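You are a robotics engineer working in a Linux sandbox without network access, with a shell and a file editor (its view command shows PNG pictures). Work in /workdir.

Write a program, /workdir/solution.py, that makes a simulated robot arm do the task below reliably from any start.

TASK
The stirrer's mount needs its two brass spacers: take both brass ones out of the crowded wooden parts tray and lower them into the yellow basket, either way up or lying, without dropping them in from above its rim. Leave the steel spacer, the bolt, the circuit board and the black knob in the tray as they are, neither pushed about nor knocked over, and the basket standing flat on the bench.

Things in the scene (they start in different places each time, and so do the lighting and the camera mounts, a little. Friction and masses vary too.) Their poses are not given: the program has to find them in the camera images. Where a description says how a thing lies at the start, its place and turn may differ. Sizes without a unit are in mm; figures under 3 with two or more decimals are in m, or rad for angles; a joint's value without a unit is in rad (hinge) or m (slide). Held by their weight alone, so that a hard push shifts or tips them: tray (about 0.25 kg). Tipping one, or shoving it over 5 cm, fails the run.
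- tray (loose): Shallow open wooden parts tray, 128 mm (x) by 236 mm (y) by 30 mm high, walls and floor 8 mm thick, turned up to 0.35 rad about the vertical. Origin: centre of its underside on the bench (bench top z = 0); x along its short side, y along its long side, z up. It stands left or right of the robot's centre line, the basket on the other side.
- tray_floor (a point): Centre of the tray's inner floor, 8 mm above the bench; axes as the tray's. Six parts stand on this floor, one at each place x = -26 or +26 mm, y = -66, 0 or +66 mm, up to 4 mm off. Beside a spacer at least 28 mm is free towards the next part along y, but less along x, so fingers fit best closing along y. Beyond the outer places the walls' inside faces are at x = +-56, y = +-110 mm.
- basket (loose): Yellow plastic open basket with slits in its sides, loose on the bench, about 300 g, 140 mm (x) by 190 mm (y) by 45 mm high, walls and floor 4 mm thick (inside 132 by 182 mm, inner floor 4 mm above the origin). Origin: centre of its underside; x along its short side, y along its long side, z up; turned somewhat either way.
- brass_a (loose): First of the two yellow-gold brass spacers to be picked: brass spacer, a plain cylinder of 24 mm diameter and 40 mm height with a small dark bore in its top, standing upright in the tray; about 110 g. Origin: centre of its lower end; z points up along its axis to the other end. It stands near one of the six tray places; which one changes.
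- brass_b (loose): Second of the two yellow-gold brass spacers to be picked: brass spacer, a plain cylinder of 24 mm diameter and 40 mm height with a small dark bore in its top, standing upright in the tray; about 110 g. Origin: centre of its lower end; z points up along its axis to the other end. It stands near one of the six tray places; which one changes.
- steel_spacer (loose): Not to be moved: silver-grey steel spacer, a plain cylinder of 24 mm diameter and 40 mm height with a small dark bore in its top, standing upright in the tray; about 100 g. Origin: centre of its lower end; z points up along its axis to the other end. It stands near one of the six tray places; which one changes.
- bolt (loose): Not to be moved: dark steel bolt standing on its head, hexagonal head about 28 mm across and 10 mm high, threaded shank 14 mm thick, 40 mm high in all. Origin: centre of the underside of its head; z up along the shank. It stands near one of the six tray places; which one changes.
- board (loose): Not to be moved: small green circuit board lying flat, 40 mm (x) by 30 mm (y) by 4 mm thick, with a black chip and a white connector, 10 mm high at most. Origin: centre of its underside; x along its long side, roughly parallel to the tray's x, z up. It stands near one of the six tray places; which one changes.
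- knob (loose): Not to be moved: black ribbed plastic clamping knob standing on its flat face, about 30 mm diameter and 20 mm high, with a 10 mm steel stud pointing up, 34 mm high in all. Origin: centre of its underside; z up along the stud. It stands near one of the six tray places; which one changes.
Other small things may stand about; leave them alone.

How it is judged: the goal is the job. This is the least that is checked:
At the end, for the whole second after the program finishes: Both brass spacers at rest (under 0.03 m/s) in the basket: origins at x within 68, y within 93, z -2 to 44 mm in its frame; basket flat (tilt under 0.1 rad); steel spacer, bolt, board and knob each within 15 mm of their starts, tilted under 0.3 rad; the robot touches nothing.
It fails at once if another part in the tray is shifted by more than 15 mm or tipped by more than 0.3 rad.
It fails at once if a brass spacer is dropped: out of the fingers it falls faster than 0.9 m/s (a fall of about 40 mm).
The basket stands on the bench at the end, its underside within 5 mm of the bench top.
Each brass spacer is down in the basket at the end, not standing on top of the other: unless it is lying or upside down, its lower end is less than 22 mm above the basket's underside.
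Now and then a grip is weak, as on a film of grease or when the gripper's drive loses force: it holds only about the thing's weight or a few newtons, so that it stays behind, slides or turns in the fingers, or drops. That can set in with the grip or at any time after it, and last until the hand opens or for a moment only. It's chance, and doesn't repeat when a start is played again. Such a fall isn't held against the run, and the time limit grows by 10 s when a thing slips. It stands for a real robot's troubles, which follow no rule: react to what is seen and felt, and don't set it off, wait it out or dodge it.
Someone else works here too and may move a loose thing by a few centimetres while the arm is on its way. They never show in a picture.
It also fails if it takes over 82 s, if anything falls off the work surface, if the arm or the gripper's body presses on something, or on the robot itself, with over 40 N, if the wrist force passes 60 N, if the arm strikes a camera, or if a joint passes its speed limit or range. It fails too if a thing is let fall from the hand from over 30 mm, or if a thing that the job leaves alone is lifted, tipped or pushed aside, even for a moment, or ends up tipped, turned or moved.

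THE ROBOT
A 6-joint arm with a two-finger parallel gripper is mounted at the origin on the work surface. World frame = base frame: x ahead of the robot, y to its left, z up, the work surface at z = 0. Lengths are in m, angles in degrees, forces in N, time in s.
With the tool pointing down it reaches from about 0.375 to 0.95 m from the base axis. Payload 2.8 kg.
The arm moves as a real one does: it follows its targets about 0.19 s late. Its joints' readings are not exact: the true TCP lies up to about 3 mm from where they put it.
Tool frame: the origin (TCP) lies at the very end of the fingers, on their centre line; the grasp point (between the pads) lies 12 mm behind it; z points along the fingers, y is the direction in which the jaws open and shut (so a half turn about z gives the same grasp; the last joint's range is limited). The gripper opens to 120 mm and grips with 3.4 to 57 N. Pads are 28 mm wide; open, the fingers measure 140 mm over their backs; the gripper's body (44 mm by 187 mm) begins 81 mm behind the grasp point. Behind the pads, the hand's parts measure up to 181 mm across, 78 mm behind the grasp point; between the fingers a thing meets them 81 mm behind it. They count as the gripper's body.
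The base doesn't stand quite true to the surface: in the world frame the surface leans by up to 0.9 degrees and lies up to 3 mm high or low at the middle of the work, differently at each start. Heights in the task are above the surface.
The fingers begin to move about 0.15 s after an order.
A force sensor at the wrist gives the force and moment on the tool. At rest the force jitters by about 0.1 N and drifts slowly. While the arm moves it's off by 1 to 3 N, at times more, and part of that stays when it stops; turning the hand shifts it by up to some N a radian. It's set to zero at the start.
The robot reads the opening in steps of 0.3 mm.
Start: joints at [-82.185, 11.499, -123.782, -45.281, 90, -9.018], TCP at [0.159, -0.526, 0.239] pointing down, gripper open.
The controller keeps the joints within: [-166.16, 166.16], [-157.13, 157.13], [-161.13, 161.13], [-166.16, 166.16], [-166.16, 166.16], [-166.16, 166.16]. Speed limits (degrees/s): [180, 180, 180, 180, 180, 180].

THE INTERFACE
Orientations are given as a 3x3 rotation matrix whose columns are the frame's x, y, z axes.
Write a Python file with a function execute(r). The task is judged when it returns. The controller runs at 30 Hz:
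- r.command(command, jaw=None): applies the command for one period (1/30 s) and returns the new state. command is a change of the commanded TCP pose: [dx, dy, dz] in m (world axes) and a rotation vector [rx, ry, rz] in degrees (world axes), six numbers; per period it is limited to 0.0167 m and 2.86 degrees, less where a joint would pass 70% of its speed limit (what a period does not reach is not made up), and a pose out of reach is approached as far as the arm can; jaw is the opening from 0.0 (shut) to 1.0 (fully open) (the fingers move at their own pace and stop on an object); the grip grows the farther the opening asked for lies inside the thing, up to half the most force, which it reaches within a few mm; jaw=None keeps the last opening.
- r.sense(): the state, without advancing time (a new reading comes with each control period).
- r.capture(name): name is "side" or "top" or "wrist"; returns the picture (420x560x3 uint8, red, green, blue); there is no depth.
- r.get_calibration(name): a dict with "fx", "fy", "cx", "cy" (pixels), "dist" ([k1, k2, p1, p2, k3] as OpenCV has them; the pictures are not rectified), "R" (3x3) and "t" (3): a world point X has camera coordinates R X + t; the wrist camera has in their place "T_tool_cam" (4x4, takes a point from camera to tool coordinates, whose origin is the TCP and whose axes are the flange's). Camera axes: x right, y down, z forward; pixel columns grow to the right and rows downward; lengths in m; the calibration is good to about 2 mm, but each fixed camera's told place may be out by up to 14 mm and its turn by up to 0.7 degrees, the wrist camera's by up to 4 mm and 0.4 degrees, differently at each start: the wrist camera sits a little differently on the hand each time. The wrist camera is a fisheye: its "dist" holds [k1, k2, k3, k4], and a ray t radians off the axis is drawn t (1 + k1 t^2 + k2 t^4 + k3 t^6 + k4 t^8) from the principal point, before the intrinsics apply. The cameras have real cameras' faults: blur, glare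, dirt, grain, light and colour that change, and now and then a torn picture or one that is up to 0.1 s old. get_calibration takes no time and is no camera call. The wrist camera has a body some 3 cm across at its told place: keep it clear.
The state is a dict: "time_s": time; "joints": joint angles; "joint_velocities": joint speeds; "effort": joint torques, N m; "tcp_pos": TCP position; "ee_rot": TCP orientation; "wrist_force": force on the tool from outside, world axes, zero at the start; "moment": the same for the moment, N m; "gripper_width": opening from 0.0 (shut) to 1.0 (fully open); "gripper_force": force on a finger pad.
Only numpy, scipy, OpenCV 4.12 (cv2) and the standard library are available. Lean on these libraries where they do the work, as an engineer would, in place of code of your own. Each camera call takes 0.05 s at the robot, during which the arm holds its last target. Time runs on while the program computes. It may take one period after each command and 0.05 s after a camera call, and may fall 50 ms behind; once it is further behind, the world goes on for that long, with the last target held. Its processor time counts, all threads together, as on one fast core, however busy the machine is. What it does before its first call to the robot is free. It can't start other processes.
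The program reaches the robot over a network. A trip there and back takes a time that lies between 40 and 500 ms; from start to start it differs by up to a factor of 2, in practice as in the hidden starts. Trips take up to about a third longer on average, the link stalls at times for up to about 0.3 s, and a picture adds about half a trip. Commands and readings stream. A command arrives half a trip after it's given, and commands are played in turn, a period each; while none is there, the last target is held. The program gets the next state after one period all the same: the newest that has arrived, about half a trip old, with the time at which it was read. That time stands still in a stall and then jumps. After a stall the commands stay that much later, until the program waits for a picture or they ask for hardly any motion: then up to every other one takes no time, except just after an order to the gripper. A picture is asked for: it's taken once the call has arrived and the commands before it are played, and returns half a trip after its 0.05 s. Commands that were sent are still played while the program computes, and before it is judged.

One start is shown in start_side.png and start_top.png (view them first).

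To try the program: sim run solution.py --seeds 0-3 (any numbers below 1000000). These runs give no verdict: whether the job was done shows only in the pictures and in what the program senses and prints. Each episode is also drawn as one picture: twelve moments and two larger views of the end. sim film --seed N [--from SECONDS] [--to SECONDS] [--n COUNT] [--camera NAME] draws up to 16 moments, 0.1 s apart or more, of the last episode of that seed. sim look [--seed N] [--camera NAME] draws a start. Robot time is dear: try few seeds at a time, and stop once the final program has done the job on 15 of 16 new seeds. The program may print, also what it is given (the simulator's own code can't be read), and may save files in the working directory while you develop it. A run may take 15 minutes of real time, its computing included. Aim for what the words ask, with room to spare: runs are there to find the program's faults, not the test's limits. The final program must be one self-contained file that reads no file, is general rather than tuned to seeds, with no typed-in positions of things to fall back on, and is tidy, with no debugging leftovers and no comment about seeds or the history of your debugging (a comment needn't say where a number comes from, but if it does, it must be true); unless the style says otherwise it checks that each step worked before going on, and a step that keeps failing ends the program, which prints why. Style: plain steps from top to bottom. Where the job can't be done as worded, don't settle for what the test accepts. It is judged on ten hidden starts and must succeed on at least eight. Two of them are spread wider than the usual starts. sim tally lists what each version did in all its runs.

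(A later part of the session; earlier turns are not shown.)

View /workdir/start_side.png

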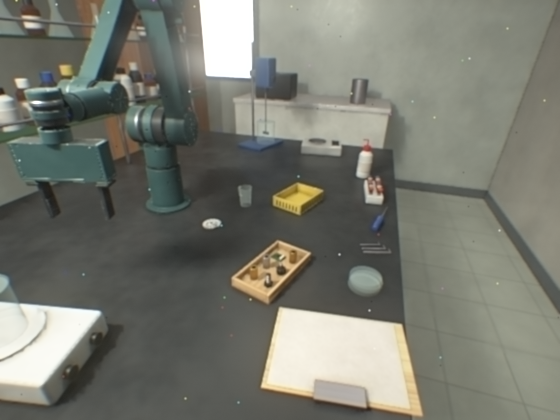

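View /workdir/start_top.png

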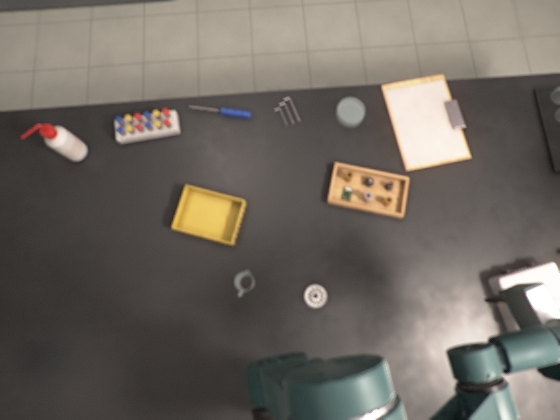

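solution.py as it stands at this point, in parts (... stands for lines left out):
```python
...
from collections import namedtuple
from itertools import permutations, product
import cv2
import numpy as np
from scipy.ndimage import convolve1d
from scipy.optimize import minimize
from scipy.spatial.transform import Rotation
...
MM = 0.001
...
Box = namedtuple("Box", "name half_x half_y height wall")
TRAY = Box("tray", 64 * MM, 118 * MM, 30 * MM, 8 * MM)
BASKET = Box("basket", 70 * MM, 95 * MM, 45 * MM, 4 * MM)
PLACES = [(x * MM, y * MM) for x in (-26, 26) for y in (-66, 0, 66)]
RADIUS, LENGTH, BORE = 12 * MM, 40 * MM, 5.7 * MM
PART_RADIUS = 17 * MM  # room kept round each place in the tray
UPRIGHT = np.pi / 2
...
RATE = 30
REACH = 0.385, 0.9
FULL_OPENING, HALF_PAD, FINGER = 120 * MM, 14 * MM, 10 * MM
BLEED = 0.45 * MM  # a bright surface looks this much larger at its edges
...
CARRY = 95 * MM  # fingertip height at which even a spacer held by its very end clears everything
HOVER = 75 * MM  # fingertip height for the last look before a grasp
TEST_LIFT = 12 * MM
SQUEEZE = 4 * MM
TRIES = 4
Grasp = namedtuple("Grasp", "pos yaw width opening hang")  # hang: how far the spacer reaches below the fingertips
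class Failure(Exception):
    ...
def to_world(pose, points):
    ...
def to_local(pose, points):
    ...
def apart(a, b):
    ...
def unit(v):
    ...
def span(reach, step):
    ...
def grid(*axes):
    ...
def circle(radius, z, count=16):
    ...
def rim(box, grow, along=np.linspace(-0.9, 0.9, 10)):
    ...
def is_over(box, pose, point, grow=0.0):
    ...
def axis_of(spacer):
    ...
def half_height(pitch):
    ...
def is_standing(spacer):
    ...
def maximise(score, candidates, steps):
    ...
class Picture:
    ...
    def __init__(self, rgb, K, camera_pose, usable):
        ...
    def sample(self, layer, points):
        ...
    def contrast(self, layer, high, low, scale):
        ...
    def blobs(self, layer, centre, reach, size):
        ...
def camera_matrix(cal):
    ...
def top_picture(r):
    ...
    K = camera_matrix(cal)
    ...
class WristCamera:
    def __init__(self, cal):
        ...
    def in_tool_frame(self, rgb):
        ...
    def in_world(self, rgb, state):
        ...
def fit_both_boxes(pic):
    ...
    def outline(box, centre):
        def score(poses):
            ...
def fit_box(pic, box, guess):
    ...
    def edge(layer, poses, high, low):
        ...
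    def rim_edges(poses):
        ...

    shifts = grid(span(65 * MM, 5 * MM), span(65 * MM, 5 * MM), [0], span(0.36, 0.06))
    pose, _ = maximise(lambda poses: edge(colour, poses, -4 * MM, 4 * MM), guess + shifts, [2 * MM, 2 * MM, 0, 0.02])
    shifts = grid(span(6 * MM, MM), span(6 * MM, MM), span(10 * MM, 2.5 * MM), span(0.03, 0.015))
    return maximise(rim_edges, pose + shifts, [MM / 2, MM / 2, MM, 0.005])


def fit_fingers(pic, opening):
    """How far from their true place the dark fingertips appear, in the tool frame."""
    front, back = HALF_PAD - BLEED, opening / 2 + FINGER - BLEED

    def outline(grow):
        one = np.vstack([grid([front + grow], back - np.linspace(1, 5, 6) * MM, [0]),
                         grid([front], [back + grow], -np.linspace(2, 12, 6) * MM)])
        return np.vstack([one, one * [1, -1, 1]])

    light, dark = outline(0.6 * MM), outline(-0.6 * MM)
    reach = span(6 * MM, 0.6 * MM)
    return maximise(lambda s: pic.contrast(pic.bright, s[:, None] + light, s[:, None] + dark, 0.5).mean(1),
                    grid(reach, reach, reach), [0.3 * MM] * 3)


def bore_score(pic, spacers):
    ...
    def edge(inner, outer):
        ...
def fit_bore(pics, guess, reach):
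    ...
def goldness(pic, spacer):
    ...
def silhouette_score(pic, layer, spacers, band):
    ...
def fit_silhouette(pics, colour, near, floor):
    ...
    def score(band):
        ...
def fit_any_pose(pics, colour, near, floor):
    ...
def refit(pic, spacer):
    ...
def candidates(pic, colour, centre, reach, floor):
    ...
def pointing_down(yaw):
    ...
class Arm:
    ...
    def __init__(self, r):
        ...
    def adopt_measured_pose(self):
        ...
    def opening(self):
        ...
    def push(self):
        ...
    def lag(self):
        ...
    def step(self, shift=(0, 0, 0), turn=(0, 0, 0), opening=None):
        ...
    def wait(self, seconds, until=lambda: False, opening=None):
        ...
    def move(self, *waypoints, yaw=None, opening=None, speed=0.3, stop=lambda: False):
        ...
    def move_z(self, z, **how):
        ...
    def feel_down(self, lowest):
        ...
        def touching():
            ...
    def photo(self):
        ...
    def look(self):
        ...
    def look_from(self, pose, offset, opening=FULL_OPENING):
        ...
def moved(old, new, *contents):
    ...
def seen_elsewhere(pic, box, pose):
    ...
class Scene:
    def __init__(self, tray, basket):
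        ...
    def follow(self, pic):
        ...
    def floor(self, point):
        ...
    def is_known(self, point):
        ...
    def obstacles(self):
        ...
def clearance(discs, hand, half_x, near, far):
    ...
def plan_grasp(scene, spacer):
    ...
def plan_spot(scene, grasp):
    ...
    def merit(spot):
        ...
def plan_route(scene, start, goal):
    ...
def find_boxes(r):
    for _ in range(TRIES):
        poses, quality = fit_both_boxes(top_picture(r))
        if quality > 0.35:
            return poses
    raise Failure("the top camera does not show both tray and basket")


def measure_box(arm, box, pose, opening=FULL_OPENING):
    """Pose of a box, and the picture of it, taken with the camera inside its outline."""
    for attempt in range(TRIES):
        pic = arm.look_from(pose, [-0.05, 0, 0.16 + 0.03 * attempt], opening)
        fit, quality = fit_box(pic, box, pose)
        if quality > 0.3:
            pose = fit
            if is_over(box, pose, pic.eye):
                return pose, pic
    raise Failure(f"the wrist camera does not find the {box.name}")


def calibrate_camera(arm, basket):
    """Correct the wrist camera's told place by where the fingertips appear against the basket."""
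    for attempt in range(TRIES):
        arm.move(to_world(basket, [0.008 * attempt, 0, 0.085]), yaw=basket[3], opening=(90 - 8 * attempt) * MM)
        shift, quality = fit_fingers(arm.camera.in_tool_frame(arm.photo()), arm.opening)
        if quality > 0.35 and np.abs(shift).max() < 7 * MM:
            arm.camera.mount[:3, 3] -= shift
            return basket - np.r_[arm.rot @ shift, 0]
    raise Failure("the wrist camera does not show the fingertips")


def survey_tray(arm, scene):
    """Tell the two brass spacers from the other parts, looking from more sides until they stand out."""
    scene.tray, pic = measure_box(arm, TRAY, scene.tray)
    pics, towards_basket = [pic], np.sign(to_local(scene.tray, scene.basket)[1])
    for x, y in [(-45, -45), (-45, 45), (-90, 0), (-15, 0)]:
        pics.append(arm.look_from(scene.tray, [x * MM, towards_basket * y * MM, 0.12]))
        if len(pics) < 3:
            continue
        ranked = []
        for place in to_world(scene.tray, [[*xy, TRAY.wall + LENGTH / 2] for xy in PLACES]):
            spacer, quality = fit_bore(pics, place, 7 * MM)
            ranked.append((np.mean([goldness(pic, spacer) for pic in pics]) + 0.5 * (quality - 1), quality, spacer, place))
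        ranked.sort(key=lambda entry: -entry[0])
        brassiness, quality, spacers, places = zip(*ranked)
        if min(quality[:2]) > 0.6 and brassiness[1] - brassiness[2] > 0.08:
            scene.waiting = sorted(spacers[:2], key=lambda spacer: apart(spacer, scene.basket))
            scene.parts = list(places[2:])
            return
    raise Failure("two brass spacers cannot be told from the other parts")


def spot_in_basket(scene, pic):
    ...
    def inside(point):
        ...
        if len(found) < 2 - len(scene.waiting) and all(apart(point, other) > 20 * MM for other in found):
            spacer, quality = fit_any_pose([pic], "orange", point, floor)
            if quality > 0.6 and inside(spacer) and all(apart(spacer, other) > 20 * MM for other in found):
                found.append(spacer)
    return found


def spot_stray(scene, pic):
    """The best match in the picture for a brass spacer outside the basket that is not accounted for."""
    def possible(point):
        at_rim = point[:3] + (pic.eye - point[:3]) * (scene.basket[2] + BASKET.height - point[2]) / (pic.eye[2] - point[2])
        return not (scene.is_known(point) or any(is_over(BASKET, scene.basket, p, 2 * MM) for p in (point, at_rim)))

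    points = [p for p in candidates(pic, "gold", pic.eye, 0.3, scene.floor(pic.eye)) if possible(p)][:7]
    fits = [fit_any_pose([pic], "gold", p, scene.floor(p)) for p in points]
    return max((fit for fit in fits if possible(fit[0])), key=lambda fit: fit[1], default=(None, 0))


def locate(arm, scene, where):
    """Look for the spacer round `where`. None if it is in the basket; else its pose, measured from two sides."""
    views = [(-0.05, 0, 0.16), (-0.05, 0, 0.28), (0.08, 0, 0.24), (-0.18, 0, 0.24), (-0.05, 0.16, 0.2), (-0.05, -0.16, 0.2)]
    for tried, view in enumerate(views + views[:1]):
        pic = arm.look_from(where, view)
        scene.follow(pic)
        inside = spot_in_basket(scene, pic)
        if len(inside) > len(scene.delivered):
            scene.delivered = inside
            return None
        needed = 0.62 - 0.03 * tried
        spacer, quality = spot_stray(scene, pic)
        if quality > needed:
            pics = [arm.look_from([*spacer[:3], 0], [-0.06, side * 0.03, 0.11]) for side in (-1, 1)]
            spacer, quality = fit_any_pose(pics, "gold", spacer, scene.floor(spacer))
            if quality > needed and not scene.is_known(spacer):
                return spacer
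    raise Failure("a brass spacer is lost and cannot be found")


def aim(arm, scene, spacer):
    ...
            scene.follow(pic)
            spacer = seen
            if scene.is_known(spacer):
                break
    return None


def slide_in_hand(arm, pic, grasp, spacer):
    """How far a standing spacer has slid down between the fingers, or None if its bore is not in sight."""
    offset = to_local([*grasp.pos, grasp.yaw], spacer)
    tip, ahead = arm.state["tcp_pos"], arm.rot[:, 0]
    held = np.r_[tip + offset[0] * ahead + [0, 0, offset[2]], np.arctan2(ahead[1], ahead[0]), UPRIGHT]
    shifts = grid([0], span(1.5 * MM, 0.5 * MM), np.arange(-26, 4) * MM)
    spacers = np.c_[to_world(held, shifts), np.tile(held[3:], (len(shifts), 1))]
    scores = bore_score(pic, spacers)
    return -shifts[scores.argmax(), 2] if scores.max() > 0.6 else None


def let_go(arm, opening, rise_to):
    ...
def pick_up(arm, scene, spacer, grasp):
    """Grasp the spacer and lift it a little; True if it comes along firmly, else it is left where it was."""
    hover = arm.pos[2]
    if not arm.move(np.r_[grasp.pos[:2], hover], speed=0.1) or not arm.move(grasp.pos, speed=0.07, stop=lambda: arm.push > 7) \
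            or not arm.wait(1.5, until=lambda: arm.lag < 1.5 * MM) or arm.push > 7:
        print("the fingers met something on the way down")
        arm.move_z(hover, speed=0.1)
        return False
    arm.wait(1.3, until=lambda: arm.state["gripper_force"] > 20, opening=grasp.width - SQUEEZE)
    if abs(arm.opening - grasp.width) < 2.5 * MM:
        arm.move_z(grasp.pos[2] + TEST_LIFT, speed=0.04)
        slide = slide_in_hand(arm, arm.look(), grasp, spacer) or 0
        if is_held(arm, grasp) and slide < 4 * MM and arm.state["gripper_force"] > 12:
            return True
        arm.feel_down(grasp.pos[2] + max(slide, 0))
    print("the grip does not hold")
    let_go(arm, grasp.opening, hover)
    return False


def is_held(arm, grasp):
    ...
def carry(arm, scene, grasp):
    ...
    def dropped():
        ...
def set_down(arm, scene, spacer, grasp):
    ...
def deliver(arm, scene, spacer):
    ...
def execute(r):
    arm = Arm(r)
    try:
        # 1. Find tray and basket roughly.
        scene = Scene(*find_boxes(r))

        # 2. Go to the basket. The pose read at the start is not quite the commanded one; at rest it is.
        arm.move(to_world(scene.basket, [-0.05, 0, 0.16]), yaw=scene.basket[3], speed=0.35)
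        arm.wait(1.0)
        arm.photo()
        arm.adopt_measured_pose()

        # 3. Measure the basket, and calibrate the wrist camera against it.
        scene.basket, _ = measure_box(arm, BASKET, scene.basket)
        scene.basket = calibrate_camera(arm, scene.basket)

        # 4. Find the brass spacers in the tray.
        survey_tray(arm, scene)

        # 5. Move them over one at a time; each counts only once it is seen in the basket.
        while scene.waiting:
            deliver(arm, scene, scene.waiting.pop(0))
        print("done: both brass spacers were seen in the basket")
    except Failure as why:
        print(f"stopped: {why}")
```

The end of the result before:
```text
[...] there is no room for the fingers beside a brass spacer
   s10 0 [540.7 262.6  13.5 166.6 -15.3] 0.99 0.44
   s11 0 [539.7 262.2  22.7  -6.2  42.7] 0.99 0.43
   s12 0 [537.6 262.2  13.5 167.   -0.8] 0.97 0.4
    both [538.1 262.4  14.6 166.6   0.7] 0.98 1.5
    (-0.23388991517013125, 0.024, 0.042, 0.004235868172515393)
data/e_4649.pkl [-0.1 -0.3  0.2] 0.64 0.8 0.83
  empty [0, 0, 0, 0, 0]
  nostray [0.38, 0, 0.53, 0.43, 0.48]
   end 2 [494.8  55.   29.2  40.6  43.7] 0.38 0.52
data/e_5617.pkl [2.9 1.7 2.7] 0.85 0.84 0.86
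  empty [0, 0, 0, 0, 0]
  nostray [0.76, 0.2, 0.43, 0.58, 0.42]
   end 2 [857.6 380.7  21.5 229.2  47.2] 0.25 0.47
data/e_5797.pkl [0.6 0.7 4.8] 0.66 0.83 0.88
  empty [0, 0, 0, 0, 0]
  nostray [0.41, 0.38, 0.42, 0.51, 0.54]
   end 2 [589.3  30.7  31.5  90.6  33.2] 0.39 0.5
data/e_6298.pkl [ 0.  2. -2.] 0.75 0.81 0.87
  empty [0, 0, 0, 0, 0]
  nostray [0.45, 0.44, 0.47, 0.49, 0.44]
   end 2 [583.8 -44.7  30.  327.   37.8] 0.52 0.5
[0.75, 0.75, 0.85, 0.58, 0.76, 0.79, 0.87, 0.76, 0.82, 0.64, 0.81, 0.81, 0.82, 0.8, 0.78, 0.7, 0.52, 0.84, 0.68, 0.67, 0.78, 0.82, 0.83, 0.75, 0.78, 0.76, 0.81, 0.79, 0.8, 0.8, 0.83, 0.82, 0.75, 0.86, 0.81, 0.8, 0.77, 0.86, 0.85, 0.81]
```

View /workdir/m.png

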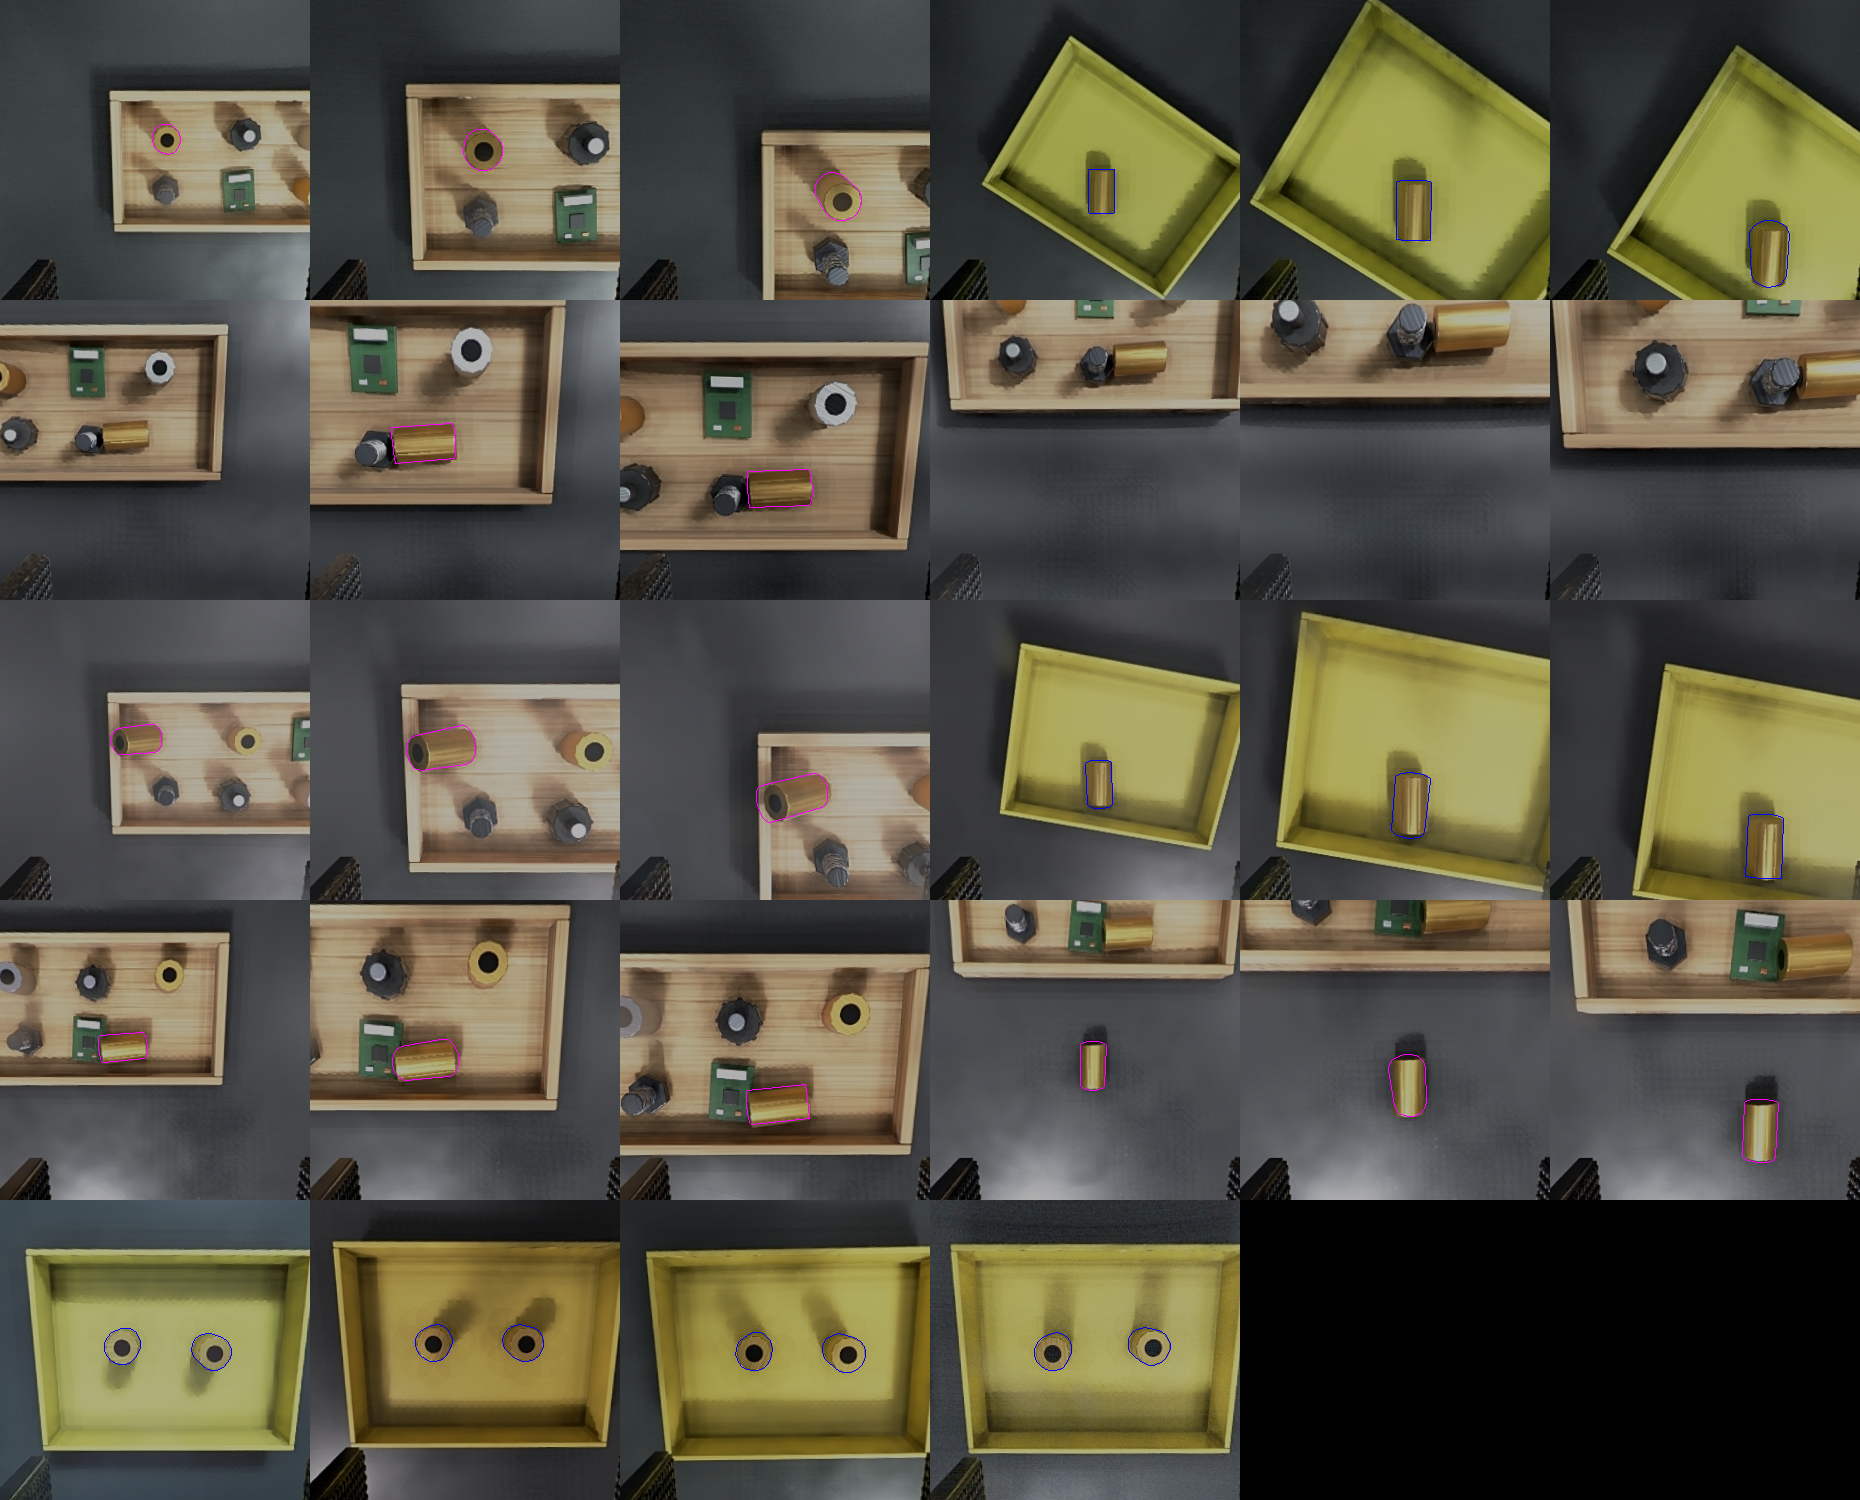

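```bash
cd /workdir; python3 - <<'E'
s=open('solution.py').read()
def rep(a,b):
    global s
    assert s.count(a)==1,a
    s=s.replace(a,b)
rep('''        return not (scene.is_known(point) or any(is_over(BASKET, scene.basket, p, 2 * MM) for p in (point, at_rim)))
''','''        seen_in_basket = is_over(BASKET, scene.basket, point) or is_over(BASKET, scene.basket, at_rim, 2 * MM)
        in_wall = is_over(TRAY, scene.tray, point, 5 * MM) and not is_over(TRAY, scene.tray, point, -TRAY.wall - 6 * MM)
        return not (scene.is_known(point) or seen_in_basket or in_wall)
''')
rep("if possible(p)][:7]","if possible(p)][:10]")
rep("return max((fit for fit in fits if possible(fit[0])), key=lambda fit: fit[1], default=(None, 0))",
    "return max((fit for fit in fits if possible(fit[0])), key=lambda fit: fit[1] - apart(fit[0], pic.eye), default=(None, 0))")
rep('''    def in_basket(self, point):''','') if 'def in_basket' in s else None
open('solution.py','w').write(s)
E
python3 t8.py | grep -E "nostray|s0"
cat > wrap.py <<'E'
exec(open('/workdir/solution.py').read())
import pickle,functools
np.set_printoptions(precision=1,suppress=True,linewidth=170,legacy='1.25')
_execute=execute
INJECT=None
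class Rec:
    def __init__(s,r): s.r=r; s.tag=''; s.D=dict(cal={n:r.get_calibration(n) for n in("top","wrist")},shots=[],log=[]); s.force=0; s.jaw=None
    def command(s,c,j=None):
        if j is not None: s.jaw=j
        if INJECT: INJECT(s)
        if s.force>0: s.force-=1; j=s.jaw+.08 if s.force else s.jaw
        st=s.r.command(c,j); s.D['log'].append((s.tag,c,j,st)); return st
    def sense(s): return s.r.sense()
    def get_calibration(s,n): return s.r.get_calibration(n)
    def capture(s,n):
        im=s.r.capture(n); s.D['shots'].append((n,s.tag,im,s.r.sense())); return im
REC=[]
def short(x):
    if isinstance(x,np.ndarray): return str(x*np.array([1e3,1e3,1e3,57.3,57.3])[:len(x)])
    if isinstance(x,(tuple,list)): return '('+' '.join(short(i) for i in x if not isinstance(i,Picture))+')'
    return '%.3f'%x if isinstance(x,(float,np.floating)) else str(x)
def trace(name,tag=True):
    f=globals()[name]
    def g(*a,**k):
        if tag: REC[0].tag=name
        v=f(*a,**k); print('%.1f'%REC[0].sense()['time_s'],name,short(v),end='\n' if tag else ' ; '); return v
    globals()[name]=g
for n in('measure_box','calibrate_camera','survey_tray','aim','pick_up','carry','set_down','locate'): trace(n)
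for n in('fit_fingers','slide_in_hand','spot_stray','refit'): trace(n,False)
_fd=Arm.feel_down
def fd(s,lo):
    v=_fd(s,lo); print('touch',v,'%.1f'%((s.state['tcp_pos'][2]-lo)*1e3-4),end=' ; '); return v
Arm.feel_down=fd
def execute(r):
    r=Rec(r); REC[:]=[r]
    try: _execute(r)
    finally: pickle.dump(r.D,open('/workdir/data/r_%d.pkl'%(abs(r.D['cal']['top']['t'][0]+r.D['cal']['top']['t'][1])*1e5),'wb'))
E
sim run wrap.py --seeds 13-18
```

```text
  nostray [0.34, 0.07, 0.46, 0.32, 0.47]
   s00 0 [538.  343.2  23.    0.   90. ] 1.0 0.47
   s01 0 [537.4 343.2  23.    0.   90. ] 1.0 0.5
   s02 0 [537.5 343.1  23.    0.   90. ] 0.98 0.47
  nostray [0.05, 0.1, 0.43, 0.44, 0.41]
   s00 0 [ 482.2 -259.3   21.6   70.7    2.1] 0.94 0.51
   s01 0 [ 481.5 -258.6   21.6   70.6    9.5] 0.97 0.52
   s02 0 [ 481.5 -259.5   21.6   68.1    7.5] 0.97 0.56
  nostray [0.17, 0.02, 0.35, 0.33, 0.26]
   s00 0 [589.5 422.8  27.2 291.1  40.6] 0.64 0.37
   s01 0 [589.4 423.1  27.2 296.2  40.5] 0.68 0.58
   s02 0 [588.6 425.1  27.2 110.6  30.4] 0.66 0.49
  nostray [0.25, 0.14, 0.46, 0.36, 0.58]
   s00 0 [643.4 211.4  21.2  80.3  20.6] 0.88 0.53
   s01 0 [643.  209.3  30.4 269.3  40.9] 0.9 0.5
   s02 0 [642.6 209.5  21.2  84.3  -4.2] 0.95 0.49
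  nostray [0.17, 0, 0.53, 0.42, 0.48]
  nostray [0.76, 0.2, 0.39, 0.58, 0.29]
  nostray [0.33, 0.18, 0.33, 0.87, 0.39]
  nostray [0.28, 0.44, 0.38, 0.36, 0.28]
seed 13: ran (40.41 s, 1.44 s of it while the program computed)
  peaks (forces smoothed over 0.04 s; joint_speed as a share of its limit): {'wrist_N': 15.22, 'joint_speed': 0.29}; upsets: ['basket was moved 32 mm at 2.7 s']
  printed:
    6.1 measure_box ([566.   80.9   1.8 -24.2])
    7.4 fit_fingers ([ 0.1  2.8 -0.8] 0.794) ; 7.4 calibrate_camera [567.1  83.5   1.1 -24.2]
    9.4 measure_box ([ 548.9 -166.1   -0.1   -5.1])
    12.2 survey_tray None
    13.5 refit ([ 521.8 -160.7   28.1    0.    90. ] 1.000) ; 13.5 aim ([ 522.  -160.9   20.1] -0.089 0.024 0.042 0.012)
    16.4 slide_in_hand -0.001 ; 16.4 pick_up True
    19.4 carry True
    20.1 slide_in_hand -0.001 ; touch True -0.1 ; 24.2 set_down None
    25.6 locate None
    27.7 refit ([ 577.6 -172.5   27.7    0.    90. ] 1.000) ; 27.7 aim ([ 577.7 -172.5   19.7] -0.089 0.024 0.042 0.012)
    30.5 slide_in_hand -0.001 ; 30.5 pick_up True
    33.3 carry True
    34.1 slide_in_hand -0.001 ; touch True 0.1 ; 37.6 set_down None
    39.1 locate None
    done: both brass spacers were seen in the basket
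seed 14: ran (44.02 s, 1.38 s of it while the program computed)
  peaks (forces smoothed over 0.04 s; joint_speed as a share of its limit): {'wrist_N': 7.26, 'joint_speed': 0.27}
  printed:
    6.3 measure_box ([660.5 209.8  -1.    2.7])
    7.6 fit_fingers ([-1.6  1.5  0.4] 0.508) ; 7.6 calibrate_camera [662.  211.3  -0.6   2.7]
    10.4 measure_box ([ 491.  -254.6    0.7   -0.7])
    13.2 survey_tray None
    14.5 refit ([ 514.2 -185.3   28.2    0.    90. ] 0.999) ; 14.5 aim ([ 514.2 -185.1   20.2] -0.013 0.024 0.042 0.012)
    17.3 slide_in_hand -0.000 ; 17.3 pick_up True
    20.9 carry True
    21.6 slide_in_hand -0.000 ; touch True -0.5 ; 25.3 set_down None
    26.8 locate None
    29.6 refit ([ 463.4 -318.2   28.7    0.    90. ] 1.000) ; 29.6 aim ([ 463.8 -318.2   20.7] -0.013 0.024 0.042 0.012)
    32.5 slide_in_hand -0.000 ; 32.5 pick_up True
    36.9 carry True
    37.6 slide_in_hand -0.002 ; touch True -0.1 ; 41.2 set_down None
    42.7 locate None
    done: both brass spacers were seen in the basket
seed 15: ran (39.95 s, 1.49 s of it while the program computed)
  peaks (forces smoothed over 0.04 s; joint_speed as a share of its limit): {'wrist_N': 16.74, 'joint_speed': 0.29}
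  printed:
    5.2 measure_box ([ 460.3 -169.8   -3.5  -11.8])
    6.5 fit_fingers ([ 0.1 -3.3 -0.2] 0.604) ; 6.5 calibrate_camera [ 459.5 -173.    -3.7  -11.8]
    8.9 measure_box ([563.9 179.8   0.3 -12.7])
    11.7 survey_tray None
    12.9 refit ([526.7 120.7  26.4   0.   90. ] 0.971) ; 12.9 aim ([527.  120.7  18.4] -0.221 0.024 0.042 0.012)
    15.6 slide_in_hand -0.002 ; 15.6 pick_up True
    18.5 carry True
    19.2 slide_in_hand -0.002 ; touch True -1.6 ; 23.0 set_down None
    24.4 locate None
    26.6 refit ([539.9 179.5  27.3   0.   90. ] 0.973) ; 26.6 aim ([540.2 179.7  19.3] -0.221 0.024 0.042 0.012)
    29.5 slide_in_hand -0.001 ; 29.5 pick_up True
    32.3 carry True
    33.0 slide_in_hand -0.002 ; touch True -0.7 ; 37.2 set_down None
    38.6 locate None
    done: both brass spacers were seen in the basket
seed 16: ran (52.14 s, 1.38 s of it while the program computed)
  peaks (forces smoothed over 0.04 s; joint_speed as a share of its limit): {'wrist_N': 7.75, 'joint_speed': 0.29}; upsets: ['basket was moved 20 mm at 2.9 s']
  printed:
    6.0 measure_box ([607.7 207.2   2.2  -0.2])
    7.4 fit_fingers ([-1.8  0.1 -1.6] 0.706) ; 7.4 calibrate_camera [609.6 207.2   0.6  -0.2]
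    10.4 measure_box ([ 531.7 -317.7    3.6  -12.7])
    13.2 survey_tray None
    14.4 refit ([ 555.9 -319.8   30.4    0.    90. ] 1.000) ; 14.4 aim ([ 556.4 -319.8   22.4] -0.222 0.024 0.042 0.012)
    17.2 slide_in_hand -0.002 ; 17.2 pick_up True
    21.7 carry True
    22.4 slide_in_hand -0.002 ; touch True -1.6 ; 26.2 set_down None
    27.7 locate None
    30.6 refit ([ 540.1 -385.6   30.8    0.    90. ] 1.000) ; 30.6 aim ([ 540.6 -386.1   22.8] -0.222 0.024 0.042 0.012)
    33.4 slide_in_hand 0.006 ; touch False -4.3 ; the grip does not hold
    36.5 pick_up False
    37.5 refit ([ 539.1 -385.6   30.8    0.    90. ] 1.000) ; 37.5 aim ([ 540.1 -386.    22.8] -0.222 0.024 0.042 0.012)
    40.5 slide_in_hand -0.003 ; 40.5 pick_up True
    45.0 carry True
    45.7 slide_in_hand -0.003 ; touch True -1.2 ; 49.4 set_down None
    50.8 locate None
    done: both brass spacers were seen in the basket
seed 17: ran (50.02 s, 1.46 s of it while the program computed)
  peaks (forces smoothed over 0.04 s; joint_speed as a share of its limit): {'wrist_N': 12.8, 'joint_speed': 0.25}
  printed:
    5.0 measure_box ([ 478.8 -268.4   -0.2  -10.2])
    6.4 fit_fingers ([ 2.4  0.  -1.3] 0.758) ; 6.4 calibrate_camera [ 476.4 -268.    -1.4  -10.2]
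    9.4 measure_box ([495.9 257.7   4.   -1.2])
    12.2 survey_tray None
    13.6 refit ([519.6 190.5  31.6   0.   90. ] 1.000) ; 13.6 aim ([519.7 190.6  23.6] -0.020 0.024 0.042 0.012)
    16.4 slide_in_hand 0.006 ; touch False -4.3 ; the grip does not hold
    19.5 pick_up False
    20.5 refit ([518.  189.6  31.6   0.   90. ] 1.000) ; 20.5 aim ([519.  190.1  23.6] -0.020 0.024 0.042 0.012)
    23.4 slide_in_hand -0.003 ; 23.4 pick_up True
    27.2 carry True
    27.9 slide_in_hand -0.003 ; touch True -0.8 ; 32.0 set_down None
    33.5 locate None
    36.3 refit ([523.4 255.6  31.9   0.   90. ] 0.999) ; 36.3 aim ([523.7 255.6  23.9] -0.020 0.024 0.042 0.012)
    39.2 slide_in_hand -0.002 ; 39.2 pick_up True
    42.9 carry True
    43.6 slide_in_hand -0.002 ; touch True -0.4 ; 47.1 set_down None
    48.7 locate None
    done: both brass spacers were seen in the basket
seed 18: ran (44.84 s, 1.52 s of it while the program computed)
  peaks (forces smoothed over 0.04 s; joint_speed as a share of its limit): {'wrist_N': 8.25, 'joint_speed': 0.31}; upsets: ['basket was moved 35 mm at 3.4 s']
  printed:
    6.2 measure_box ([544.7 256.4   5.   15.5])
    7.6 fit_fingers ([-2.2  1.4 -1.5] 0.594) ; 7.6 calibrate_camera [546.5 258.3   3.4  15.5]
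    10.4 measure_box ([ 508.  -294.     0.2  -35.4])
    13.3 survey_tray None
    14.5 refit ([ 566.9 -256.2   30.     0.    90. ] 0.994) ; 14.5 aim ([ 567.  -256.1   22. ] -0.618 0.024 0.042 0.012)
    17.3 slide_in_hand -0.002 ; 17.3 pick_up True
    21.4 carry True
    22.1 slide_in_hand -0.002 ; touch True -0.0 ; 25.6 set_down None
    27.0 locate None
    30.1 refit ([ 492.  -361.5   28.7    0.    90. ] 0.993) ; 30.1 aim ([ 492.3 -361.6   20.7] -0.618 0.024 0.042 0.012)
    32.9 slide_in_hand -0.002 ; 32.9 pick_up True
    37.8 carry True
    38.6 slide_in_hand -0.002 ; touch True -0.4 ; 42.1 set_down None
    43.5 locate None
    done: both brass spacers were seen in the basket
seed 13 drawn, picture: /workdir/pics/film_20_13.png
seed 14 drawn, picture: /workdir/pics/film_20_14.png
seed 15 drawn, picture: /workdir/pics/film_20_15.png
seed 16 drawn, picture: /workdir/pics/film_20_16.png
seed 17 drawn, picture: /workdir/pics/film_20_17.png
seed 18 drawn, picture: /workdir/pics/film_20_18.png
6 run
```

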